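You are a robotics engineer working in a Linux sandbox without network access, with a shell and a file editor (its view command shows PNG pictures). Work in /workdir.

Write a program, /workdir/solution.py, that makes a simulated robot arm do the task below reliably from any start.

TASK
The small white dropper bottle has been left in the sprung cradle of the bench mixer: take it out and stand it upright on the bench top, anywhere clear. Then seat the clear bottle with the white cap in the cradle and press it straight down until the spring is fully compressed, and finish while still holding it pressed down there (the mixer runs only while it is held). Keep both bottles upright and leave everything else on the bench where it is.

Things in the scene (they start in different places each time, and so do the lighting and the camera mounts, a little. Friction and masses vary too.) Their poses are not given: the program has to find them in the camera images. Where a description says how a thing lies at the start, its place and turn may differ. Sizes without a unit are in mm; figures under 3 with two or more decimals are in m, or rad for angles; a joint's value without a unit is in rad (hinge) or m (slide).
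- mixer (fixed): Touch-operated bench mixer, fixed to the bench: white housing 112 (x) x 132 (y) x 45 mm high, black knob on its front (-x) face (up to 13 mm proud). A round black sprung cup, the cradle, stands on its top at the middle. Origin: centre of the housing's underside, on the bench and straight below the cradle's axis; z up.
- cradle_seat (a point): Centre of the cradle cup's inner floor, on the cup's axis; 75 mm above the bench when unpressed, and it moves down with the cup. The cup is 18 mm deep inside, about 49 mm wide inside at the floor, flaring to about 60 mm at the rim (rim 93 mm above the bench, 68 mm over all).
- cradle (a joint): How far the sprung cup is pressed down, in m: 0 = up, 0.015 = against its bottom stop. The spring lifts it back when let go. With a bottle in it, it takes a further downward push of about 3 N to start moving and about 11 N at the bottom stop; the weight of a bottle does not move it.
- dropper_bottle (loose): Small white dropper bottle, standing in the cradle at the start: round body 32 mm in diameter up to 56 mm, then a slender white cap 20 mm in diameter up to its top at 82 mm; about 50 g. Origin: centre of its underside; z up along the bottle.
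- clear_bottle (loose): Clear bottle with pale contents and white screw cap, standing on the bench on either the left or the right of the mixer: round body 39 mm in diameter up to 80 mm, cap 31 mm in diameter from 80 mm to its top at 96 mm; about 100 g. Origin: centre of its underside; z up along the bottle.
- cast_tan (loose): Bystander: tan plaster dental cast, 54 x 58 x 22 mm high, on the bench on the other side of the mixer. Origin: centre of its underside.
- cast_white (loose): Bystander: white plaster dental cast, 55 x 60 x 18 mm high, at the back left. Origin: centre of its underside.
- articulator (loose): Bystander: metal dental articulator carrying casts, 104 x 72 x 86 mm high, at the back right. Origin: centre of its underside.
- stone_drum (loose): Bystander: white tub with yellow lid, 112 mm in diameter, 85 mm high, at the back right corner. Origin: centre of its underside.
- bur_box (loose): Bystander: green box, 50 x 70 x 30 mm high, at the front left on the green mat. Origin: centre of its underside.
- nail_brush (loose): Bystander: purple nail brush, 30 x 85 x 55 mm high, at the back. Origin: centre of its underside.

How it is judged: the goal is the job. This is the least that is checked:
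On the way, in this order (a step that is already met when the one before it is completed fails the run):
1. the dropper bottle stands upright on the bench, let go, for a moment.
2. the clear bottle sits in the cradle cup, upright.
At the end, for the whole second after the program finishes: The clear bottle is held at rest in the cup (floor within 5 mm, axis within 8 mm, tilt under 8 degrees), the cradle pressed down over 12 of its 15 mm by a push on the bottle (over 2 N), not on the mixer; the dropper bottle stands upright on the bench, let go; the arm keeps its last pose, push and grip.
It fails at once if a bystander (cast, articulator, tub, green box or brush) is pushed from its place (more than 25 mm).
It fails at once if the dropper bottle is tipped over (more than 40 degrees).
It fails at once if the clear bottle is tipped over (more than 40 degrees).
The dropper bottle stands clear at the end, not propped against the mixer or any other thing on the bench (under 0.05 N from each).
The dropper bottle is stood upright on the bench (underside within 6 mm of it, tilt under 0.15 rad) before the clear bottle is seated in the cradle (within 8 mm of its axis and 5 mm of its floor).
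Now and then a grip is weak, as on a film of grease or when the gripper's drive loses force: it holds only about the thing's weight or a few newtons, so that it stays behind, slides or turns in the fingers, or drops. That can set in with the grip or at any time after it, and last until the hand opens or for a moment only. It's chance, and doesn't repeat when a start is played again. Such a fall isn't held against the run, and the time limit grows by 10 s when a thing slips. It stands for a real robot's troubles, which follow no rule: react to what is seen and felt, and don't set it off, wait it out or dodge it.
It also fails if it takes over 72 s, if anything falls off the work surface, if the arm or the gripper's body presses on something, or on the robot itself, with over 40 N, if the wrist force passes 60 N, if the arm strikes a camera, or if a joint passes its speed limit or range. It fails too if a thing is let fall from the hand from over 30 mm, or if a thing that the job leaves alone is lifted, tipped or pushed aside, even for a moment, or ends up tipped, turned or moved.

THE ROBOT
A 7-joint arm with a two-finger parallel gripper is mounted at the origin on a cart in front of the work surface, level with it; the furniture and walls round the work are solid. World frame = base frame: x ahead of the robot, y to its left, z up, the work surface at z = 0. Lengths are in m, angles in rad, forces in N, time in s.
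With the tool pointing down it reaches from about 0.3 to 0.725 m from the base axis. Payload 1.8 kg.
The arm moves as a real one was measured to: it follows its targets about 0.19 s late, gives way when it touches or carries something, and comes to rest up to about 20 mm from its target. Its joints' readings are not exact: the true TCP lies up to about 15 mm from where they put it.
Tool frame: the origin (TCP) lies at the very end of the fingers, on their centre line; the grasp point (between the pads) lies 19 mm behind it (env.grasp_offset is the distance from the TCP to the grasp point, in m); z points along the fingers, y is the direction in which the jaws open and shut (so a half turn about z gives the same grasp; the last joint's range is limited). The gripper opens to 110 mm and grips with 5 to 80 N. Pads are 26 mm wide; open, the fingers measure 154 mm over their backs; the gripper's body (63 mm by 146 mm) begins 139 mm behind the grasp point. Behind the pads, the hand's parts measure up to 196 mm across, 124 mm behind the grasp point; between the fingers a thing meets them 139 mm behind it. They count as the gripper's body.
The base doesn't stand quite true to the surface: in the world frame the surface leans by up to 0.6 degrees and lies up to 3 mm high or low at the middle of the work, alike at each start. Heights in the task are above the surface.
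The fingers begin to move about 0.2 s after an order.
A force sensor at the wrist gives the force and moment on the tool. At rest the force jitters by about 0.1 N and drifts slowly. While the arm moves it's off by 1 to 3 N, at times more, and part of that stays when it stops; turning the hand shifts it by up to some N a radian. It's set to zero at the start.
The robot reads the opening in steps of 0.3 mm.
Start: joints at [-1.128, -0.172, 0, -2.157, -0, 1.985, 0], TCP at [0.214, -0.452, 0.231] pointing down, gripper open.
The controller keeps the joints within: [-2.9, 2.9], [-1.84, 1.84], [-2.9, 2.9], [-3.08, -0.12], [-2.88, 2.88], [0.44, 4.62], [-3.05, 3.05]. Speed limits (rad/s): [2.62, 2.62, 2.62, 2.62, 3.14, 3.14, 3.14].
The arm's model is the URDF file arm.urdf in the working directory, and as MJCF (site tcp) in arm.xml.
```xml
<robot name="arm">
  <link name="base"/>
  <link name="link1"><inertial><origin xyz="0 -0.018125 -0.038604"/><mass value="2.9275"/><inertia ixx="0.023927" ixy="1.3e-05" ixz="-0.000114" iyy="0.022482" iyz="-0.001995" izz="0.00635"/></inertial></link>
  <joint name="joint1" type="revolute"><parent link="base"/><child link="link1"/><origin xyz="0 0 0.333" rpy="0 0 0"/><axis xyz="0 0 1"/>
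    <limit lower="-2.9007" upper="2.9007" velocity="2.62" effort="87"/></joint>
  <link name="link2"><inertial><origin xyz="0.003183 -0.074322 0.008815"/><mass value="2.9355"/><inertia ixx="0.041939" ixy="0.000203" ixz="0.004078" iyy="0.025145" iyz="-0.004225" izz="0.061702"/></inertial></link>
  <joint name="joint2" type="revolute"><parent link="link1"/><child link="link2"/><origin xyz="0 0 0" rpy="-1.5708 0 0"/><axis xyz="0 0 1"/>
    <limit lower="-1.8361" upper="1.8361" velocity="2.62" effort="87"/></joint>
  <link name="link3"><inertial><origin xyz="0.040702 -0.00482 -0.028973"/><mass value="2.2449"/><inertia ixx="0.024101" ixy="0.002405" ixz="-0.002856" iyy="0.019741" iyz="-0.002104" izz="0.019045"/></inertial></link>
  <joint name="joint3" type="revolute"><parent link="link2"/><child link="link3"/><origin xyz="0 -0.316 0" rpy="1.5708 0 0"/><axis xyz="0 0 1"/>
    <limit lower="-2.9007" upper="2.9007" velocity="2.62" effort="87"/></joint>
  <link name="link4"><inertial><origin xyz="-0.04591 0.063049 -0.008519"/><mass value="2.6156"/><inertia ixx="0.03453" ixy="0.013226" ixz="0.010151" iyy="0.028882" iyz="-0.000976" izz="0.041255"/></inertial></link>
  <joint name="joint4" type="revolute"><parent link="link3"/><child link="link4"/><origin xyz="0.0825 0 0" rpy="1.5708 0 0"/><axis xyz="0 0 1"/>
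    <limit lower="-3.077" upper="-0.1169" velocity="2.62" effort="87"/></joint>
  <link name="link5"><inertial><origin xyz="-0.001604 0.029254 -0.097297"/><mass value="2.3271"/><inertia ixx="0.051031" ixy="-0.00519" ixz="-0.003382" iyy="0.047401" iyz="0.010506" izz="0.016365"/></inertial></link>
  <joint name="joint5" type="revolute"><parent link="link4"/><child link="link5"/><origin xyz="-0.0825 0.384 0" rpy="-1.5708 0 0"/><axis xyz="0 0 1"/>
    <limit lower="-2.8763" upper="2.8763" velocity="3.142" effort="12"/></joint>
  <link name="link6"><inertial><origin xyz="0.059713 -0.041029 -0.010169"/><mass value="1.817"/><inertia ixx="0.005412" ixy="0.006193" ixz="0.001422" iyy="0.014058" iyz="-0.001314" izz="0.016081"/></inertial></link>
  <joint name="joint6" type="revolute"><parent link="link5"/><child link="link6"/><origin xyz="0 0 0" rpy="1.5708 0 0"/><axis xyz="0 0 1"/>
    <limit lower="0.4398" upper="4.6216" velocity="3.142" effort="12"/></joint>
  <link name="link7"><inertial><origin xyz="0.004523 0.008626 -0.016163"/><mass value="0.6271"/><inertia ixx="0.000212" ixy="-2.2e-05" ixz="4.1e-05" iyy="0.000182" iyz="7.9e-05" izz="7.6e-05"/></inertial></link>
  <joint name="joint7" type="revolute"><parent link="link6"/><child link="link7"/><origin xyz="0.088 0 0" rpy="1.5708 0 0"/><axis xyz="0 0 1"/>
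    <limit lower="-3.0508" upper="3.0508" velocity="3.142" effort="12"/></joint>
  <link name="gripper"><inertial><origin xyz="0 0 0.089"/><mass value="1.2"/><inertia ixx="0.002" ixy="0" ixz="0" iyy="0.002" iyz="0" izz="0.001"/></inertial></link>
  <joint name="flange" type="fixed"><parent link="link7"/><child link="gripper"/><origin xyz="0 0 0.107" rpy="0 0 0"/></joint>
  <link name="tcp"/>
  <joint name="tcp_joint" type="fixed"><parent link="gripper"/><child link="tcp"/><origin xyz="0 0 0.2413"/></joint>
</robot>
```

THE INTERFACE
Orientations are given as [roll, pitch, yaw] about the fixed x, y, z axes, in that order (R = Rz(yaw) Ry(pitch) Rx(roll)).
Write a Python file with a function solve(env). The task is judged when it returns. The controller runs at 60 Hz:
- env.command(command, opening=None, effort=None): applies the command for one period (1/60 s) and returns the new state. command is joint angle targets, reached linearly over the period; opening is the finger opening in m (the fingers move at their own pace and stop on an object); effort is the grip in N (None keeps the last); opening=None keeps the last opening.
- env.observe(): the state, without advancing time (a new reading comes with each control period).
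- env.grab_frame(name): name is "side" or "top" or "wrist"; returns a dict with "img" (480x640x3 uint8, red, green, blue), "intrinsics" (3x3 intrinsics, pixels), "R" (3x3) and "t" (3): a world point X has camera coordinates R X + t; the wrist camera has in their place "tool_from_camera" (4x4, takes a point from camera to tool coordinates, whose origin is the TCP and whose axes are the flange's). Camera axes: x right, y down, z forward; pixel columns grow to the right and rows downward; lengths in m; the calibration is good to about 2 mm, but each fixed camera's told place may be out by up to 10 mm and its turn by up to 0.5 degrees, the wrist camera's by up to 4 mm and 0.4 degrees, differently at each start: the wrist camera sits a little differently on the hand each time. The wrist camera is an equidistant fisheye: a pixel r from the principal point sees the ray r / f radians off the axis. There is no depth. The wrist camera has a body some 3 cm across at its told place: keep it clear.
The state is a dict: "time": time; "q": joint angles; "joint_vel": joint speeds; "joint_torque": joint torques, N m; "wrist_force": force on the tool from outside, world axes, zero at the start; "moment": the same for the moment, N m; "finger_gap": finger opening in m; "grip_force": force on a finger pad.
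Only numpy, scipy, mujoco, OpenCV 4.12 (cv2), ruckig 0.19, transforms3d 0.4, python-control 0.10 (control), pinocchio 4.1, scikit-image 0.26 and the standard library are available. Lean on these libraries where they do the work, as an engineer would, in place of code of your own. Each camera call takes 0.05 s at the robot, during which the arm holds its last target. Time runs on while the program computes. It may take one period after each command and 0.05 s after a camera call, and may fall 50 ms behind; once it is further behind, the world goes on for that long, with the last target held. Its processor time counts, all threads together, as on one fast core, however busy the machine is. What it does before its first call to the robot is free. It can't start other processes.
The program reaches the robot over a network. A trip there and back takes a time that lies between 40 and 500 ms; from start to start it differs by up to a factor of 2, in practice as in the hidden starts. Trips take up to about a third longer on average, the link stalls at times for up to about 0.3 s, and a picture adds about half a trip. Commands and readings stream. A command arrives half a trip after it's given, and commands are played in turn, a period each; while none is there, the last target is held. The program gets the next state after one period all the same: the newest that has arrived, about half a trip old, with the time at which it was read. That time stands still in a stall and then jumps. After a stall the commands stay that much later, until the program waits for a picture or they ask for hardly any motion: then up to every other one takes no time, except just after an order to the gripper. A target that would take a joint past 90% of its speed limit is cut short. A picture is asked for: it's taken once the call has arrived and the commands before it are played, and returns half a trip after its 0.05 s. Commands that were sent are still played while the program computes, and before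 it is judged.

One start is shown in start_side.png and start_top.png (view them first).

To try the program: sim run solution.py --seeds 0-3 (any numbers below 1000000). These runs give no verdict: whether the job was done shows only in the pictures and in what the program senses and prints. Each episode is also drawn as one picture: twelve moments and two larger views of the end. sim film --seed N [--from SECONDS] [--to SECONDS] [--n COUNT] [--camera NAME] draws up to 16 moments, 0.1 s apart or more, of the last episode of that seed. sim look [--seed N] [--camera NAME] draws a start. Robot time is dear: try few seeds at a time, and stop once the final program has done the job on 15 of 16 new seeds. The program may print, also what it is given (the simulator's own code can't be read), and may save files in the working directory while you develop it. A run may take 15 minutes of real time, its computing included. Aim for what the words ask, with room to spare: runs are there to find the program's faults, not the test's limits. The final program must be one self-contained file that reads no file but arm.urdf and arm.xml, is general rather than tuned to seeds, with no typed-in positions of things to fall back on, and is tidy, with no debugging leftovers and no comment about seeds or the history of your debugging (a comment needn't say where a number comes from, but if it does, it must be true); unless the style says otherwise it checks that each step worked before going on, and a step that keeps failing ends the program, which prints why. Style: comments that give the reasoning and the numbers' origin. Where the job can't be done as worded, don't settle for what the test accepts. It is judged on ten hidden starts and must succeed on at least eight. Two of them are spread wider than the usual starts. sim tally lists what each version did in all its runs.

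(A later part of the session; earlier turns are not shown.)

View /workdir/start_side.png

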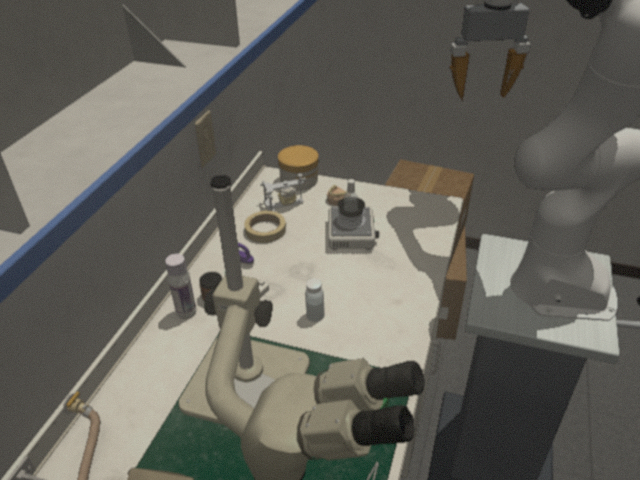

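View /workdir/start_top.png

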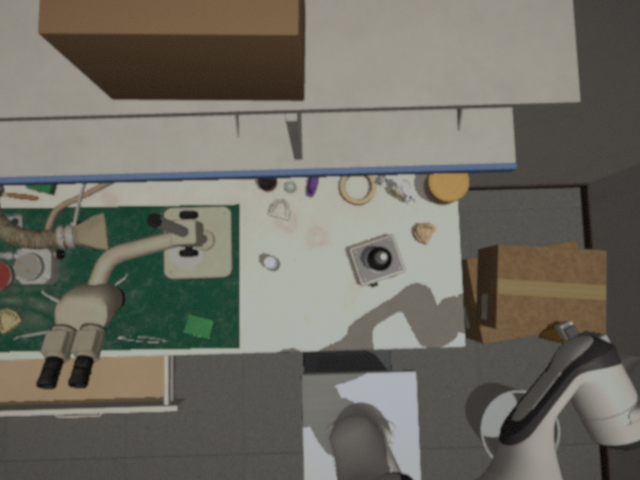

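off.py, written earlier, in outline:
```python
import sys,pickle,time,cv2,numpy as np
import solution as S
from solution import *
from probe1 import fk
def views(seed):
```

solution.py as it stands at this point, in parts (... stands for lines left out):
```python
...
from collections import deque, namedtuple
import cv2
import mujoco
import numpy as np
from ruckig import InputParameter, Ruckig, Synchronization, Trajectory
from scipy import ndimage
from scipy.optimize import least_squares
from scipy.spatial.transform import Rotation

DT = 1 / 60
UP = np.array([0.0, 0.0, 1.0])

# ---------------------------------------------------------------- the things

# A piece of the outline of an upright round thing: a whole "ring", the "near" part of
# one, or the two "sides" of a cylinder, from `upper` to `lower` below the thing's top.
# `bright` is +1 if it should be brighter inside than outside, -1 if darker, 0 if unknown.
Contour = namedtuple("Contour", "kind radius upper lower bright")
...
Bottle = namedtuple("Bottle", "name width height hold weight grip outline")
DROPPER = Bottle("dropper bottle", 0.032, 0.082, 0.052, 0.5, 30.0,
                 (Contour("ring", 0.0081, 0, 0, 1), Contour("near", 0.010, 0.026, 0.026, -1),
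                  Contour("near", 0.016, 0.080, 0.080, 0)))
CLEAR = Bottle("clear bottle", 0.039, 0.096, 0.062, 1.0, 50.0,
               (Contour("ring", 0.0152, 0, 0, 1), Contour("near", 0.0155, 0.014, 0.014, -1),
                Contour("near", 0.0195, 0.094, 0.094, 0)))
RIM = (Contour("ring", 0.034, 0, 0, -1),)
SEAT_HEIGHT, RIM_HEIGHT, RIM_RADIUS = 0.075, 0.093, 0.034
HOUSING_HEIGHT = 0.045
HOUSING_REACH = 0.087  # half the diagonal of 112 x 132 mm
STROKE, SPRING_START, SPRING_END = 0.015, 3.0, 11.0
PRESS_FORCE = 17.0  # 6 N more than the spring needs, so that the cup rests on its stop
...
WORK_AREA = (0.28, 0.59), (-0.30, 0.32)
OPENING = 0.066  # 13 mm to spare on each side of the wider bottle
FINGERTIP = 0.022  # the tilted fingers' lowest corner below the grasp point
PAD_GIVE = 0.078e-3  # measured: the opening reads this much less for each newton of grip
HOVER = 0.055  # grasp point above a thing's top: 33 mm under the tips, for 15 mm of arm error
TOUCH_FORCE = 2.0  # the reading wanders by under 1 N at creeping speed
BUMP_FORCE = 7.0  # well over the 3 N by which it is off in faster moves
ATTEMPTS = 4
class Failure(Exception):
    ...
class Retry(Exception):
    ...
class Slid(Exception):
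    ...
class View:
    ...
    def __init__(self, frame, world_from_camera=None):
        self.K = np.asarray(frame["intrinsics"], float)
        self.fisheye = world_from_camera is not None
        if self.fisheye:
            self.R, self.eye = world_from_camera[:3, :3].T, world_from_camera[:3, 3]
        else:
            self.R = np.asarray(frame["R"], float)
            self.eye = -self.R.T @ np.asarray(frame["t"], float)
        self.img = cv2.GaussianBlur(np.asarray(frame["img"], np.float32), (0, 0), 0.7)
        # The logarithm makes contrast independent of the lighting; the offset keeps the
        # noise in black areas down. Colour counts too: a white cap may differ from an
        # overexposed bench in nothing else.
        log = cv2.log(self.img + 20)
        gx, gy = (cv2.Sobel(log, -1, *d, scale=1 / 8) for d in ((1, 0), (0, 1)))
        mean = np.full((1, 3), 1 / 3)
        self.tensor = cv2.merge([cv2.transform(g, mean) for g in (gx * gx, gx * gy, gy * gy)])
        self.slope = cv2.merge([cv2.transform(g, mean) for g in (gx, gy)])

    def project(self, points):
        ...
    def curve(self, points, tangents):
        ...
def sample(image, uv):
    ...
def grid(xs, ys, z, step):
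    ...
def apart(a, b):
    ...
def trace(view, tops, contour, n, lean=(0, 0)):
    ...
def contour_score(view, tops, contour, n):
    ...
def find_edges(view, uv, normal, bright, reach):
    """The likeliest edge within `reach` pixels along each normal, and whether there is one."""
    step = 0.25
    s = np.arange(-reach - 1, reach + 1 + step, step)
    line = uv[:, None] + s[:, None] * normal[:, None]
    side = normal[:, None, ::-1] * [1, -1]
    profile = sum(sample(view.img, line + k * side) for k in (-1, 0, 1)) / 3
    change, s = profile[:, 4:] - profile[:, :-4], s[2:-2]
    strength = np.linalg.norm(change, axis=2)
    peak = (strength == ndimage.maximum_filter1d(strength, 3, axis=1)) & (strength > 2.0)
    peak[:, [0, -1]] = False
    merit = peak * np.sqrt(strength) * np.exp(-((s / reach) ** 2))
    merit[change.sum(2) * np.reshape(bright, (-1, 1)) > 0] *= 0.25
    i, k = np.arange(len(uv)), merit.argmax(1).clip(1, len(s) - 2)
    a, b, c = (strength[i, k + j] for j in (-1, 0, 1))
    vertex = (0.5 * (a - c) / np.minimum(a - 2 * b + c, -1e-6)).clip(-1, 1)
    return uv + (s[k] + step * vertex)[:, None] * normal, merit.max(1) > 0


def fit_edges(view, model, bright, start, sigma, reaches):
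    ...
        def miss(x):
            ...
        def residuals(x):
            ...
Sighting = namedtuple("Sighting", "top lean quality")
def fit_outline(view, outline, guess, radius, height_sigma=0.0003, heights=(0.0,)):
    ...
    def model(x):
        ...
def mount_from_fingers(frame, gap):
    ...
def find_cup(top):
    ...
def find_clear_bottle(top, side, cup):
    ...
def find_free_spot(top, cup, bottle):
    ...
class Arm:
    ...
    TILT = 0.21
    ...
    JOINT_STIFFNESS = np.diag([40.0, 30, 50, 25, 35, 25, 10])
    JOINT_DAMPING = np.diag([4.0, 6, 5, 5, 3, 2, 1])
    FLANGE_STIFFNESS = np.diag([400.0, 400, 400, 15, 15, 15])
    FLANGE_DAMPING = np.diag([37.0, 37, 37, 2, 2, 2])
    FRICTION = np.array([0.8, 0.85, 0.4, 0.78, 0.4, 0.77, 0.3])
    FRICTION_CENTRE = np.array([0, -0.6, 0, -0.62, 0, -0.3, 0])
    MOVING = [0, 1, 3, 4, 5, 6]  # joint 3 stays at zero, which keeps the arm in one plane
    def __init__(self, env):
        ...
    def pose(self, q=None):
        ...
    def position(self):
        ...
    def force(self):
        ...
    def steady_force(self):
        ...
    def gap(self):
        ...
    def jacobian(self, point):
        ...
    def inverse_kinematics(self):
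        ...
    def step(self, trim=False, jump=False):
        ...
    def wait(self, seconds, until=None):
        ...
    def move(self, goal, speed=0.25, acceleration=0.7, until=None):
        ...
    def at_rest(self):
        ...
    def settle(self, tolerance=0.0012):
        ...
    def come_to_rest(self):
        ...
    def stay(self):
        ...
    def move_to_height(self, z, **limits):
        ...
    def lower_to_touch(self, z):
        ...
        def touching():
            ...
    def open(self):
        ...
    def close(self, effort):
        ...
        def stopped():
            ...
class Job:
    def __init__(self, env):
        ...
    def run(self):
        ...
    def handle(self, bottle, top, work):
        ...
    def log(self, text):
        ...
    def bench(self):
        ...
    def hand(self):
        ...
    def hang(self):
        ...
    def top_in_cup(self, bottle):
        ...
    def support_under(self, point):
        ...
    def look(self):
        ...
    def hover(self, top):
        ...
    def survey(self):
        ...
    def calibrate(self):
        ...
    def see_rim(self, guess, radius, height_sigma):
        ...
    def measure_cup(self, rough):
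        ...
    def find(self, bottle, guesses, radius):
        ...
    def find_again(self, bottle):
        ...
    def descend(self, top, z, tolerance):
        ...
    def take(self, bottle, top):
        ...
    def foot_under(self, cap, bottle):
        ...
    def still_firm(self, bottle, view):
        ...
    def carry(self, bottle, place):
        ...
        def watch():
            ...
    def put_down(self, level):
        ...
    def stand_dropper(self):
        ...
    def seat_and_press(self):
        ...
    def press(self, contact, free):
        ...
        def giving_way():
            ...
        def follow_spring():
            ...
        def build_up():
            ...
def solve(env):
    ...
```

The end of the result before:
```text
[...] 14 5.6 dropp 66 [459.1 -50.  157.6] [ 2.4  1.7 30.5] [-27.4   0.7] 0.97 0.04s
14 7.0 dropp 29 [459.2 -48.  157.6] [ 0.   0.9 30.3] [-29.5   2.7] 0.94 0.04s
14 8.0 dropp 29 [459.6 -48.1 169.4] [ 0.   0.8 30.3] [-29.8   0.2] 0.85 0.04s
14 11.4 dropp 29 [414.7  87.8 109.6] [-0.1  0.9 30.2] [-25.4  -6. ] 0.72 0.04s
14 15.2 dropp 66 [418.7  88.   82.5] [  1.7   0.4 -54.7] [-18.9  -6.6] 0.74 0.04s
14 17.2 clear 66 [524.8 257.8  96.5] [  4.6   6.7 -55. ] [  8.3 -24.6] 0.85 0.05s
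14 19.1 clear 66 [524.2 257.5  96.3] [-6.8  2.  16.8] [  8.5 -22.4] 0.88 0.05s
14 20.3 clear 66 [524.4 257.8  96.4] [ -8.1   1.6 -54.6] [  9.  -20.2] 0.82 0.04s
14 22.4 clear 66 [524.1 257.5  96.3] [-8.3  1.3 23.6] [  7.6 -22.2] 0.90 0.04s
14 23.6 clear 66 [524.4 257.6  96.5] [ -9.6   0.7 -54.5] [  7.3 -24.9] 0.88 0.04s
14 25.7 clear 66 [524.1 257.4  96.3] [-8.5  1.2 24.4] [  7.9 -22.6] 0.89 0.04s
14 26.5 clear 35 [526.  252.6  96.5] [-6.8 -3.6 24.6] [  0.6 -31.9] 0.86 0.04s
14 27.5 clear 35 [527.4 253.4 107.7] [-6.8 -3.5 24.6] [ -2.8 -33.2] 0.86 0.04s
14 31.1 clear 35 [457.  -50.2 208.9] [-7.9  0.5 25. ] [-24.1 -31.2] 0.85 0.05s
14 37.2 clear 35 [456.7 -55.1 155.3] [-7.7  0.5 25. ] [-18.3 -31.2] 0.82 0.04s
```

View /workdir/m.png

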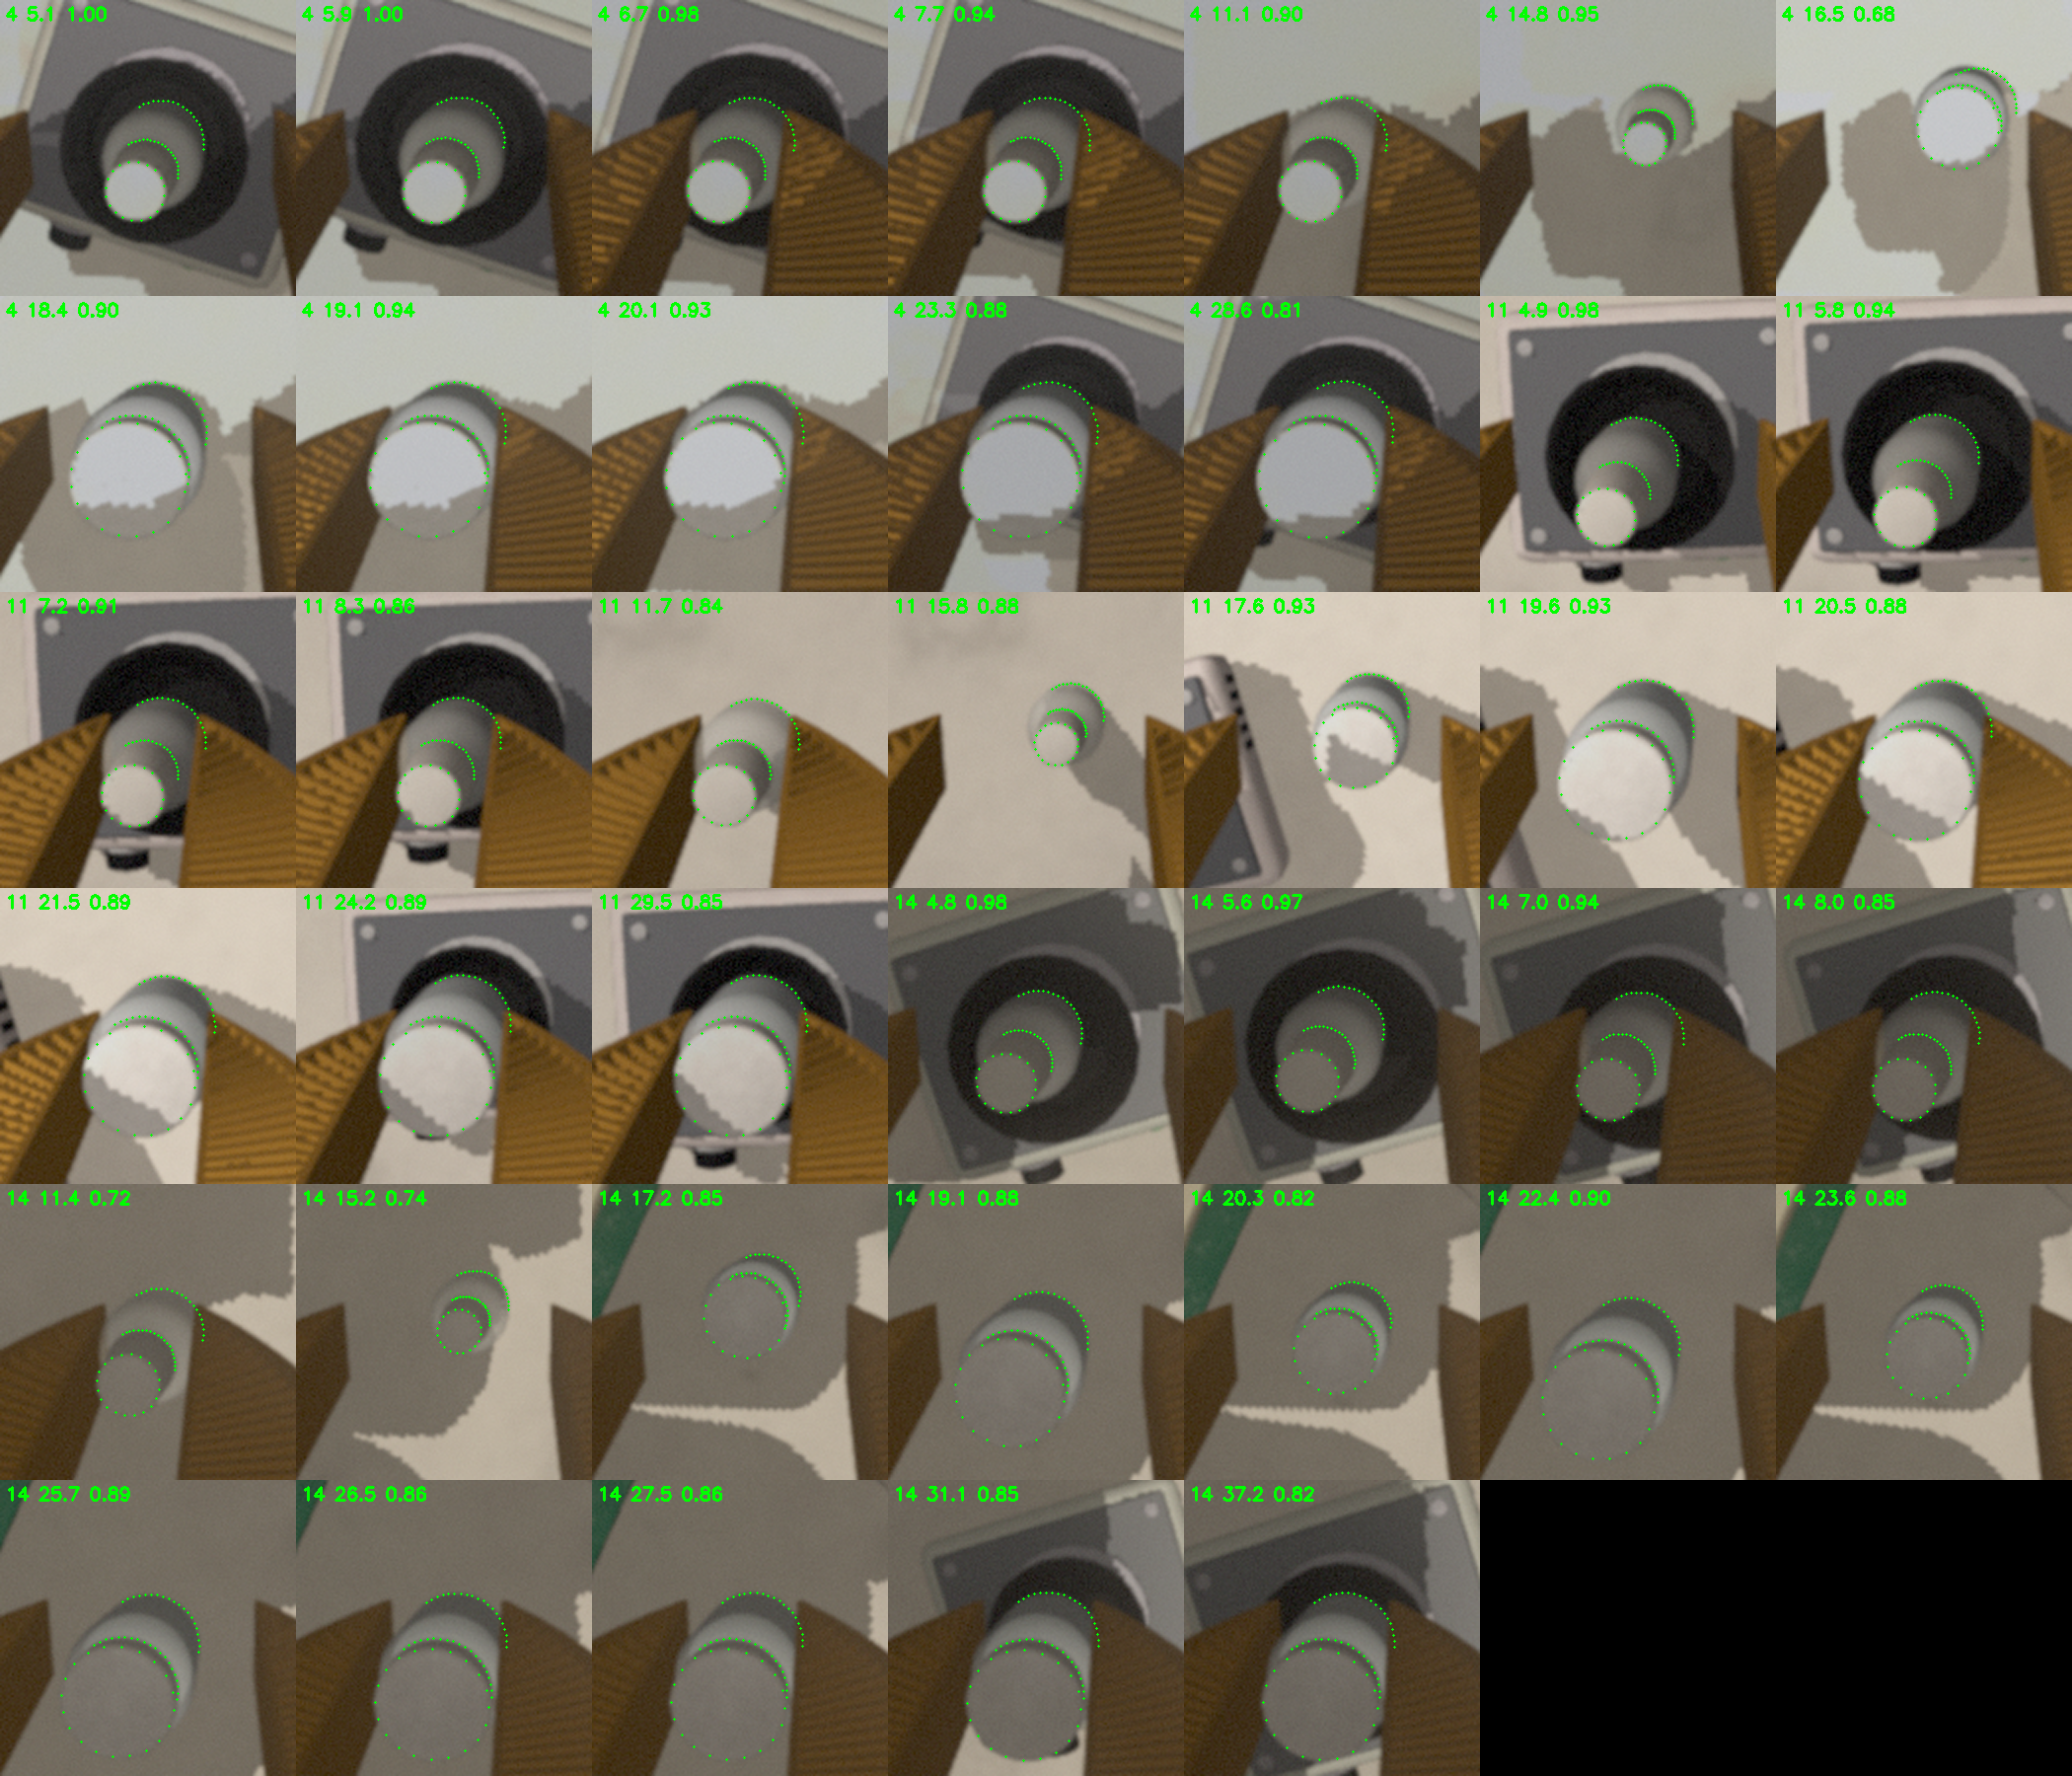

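```bash
cd /workdir; cat > fp.py <<'E'
from off import *
rng=np.random.default_rng(0)
def q2(v,b,r):
    out=[]
    for c in b.outline:
        out.append(contour_score(v,(r.top-np.r_[r.lean*c.lower,0])[None],c,32)[0])
    return np.array(out)
T=[];F=[]
for seed in sys.argv[1:]:
    for v,b,g,p,s,f in classify(views(seed)):
        r=fit_outline(v,b.outline,g,.02);T.append((r.quality,q2(v,b,r).mean()))
        if s['finger_gap']>.05:
            for k in range(5):
                d=rng.uniform([-.05,-.15],[.15,.15]);bb=(DROPPER,CLEAR)[k%2]
                if abs(d).max()<.07: continue
                r=fit_outline(v,bb.outline,np.r_[g[:2]+d,bb.height],.03);F.append((r.quality,q2(v,bb,r).mean(),k%2,*r.top[:2]))
T=np.array(T);F=np.array(F);np.set_printoptions(precision=2)
print(np.sort(T[:,0])[:8],np.sort(T[:,1])[:8]);print(len(F),np.sort(F[:,0])[-12:],np.sort(F[:,1])[-12:]);print(F[np.argsort(F[:,1])[-6:]])
E
python fp.py 2 4 11 14
```

```text
[0.59 0.68 0.72 0.74 0.74 0.81 0.82 0.82] [0.32 0.34 0.45 0.55 0.55 0.61 0.64 0.69]
87 [0.51 0.51 0.51 0.51 0.51 0.52 0.52 0.53 0.53 0.55 0.56 0.58] [0.2  0.21 0.21 0.21 0.23 0.23 0.24 0.24 0.26 0.29 0.32 0.39]
[[ 0.5   0.24  0.    0.65  0.14]
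 [ 0.36  0.24  1.    0.68 -0.13]
 [ 0.43  0.26  0.    0.55 -0.07]
 [ 0.53  0.29  0.    0.66  0.2 ]
 [ 0.43  0.32  1.    0.55  0.38]
 [ 0.27  0.39  0.    0.54  0.42]]
```

```bash
cd /workdir; python - <<'E'
s=open('solution.py').read()
s=s.replace('''        # The logarithm makes''','''        # Most of a picture is flat, so the median step between neighbours is its noise.
        self.noise = np.median(np.linalg.norm(self.img[::8, 1::8] - self.img[::8, ::8], axis=2))
        # The logarithm makes''')
s=s.replace("(strength > 2.0)","(strength > KN * view.noise)").replace("for k in (-1, 0, 1)) / 3","for k in KS) / len(KS)").replace("DT = 1 / 60\n","DT = 1 / 60\nKN=2;KS=(-1,0,1)\n")
open('solution.py','w').write(s)
E
cat > fp.py <<'E'
from off import *
items=[(sd,)+it for sd in sys.argv[1:] for it in classify(views(sd))]
print({it[0]:round(float(it[1].noise),2) for it in items})
for KN,KS in((1.5,(-1,0,1)),(2,(-1,0,1)),(1.2,(-2,-1,0,1,2)),(1.5,(-2,-1,0,1,2)),(1.2,(-3,-1.5,0,1.5,3))):
    S.KN,S.KS=KN,KS;rng=np.random.default_rng(0);T=[];F=[];N=[]
    for sd,v,b,g,p,s,f in items:
        r=fit_outline(v,b.outline,g,.02);T.append(r.quality);N.append('%s/%.1f'%(sd,s['time']))
        if s['finger_gap']>.05:
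            for k in range(5):
                d=rng.uniform([-.05,-.15],[.1,.15]);bb=(DROPPER,CLEAR)[k%2]
                if abs(d).max()<.07: continue
                F.append(fit_outline(v,bb.outline,np.r_[g[:2]+d,bb.height],.03).quality)
    np.set_printoptions(precision=2);print(KN,KS,np.sort(T)[:6],[N[i] for i in np.argsort(T)[:4]],np.sort(F)[-6:],np.median(F))
E
python fp.py 2 4 11 14
```

```text
{'2': 1.19, '4': 1.09, '11': 1.14, '14': 1.09}
1.5 (-1, 0, 1) [0.48 0.68 0.74 0.74 0.75 0.81] ['2/10.9', '4/16.5', '2/7.8', '14/15.2'] [0.57 0.57 0.57 0.58 0.59 0.6 ] 0.3522727272727273
2 (-1, 0, 1) [0.59 0.68 0.72 0.73 0.76 0.8 ] ['2/10.9', '4/16.5', '14/11.4', '14/15.2'] [0.52 0.52 0.53 0.55 0.56 0.57] 0.3068181818181818
1.2 (-2, -1, 0, 1, 2) [0.55 0.68 0.73 0.74 0.75 0.78] ['2/10.9', '4/16.5', '14/15.2', '14/11.4'] [0.58 0.6  0.61 0.61 0.62 0.64] 0.375
1.5 (-2, -1, 0, 1, 2) [0.6  0.68 0.72 0.73 0.76 0.78] ['2/10.9', '4/16.5', '14/11.4', '14/15.2'] [0.55 0.56 0.56 0.57 0.57 0.59] 0.3409090909090909
1.2 (-3, -1.5, 0, 1.5, 3) [0.45 0.7  0.74 0.76 0.78 0.8 ] ['2/10.9', '4/16.5', '14/15.2', '14/11.4'] [0.59 0.6  0.6  0.61 0.62 0.69] 0.375
```

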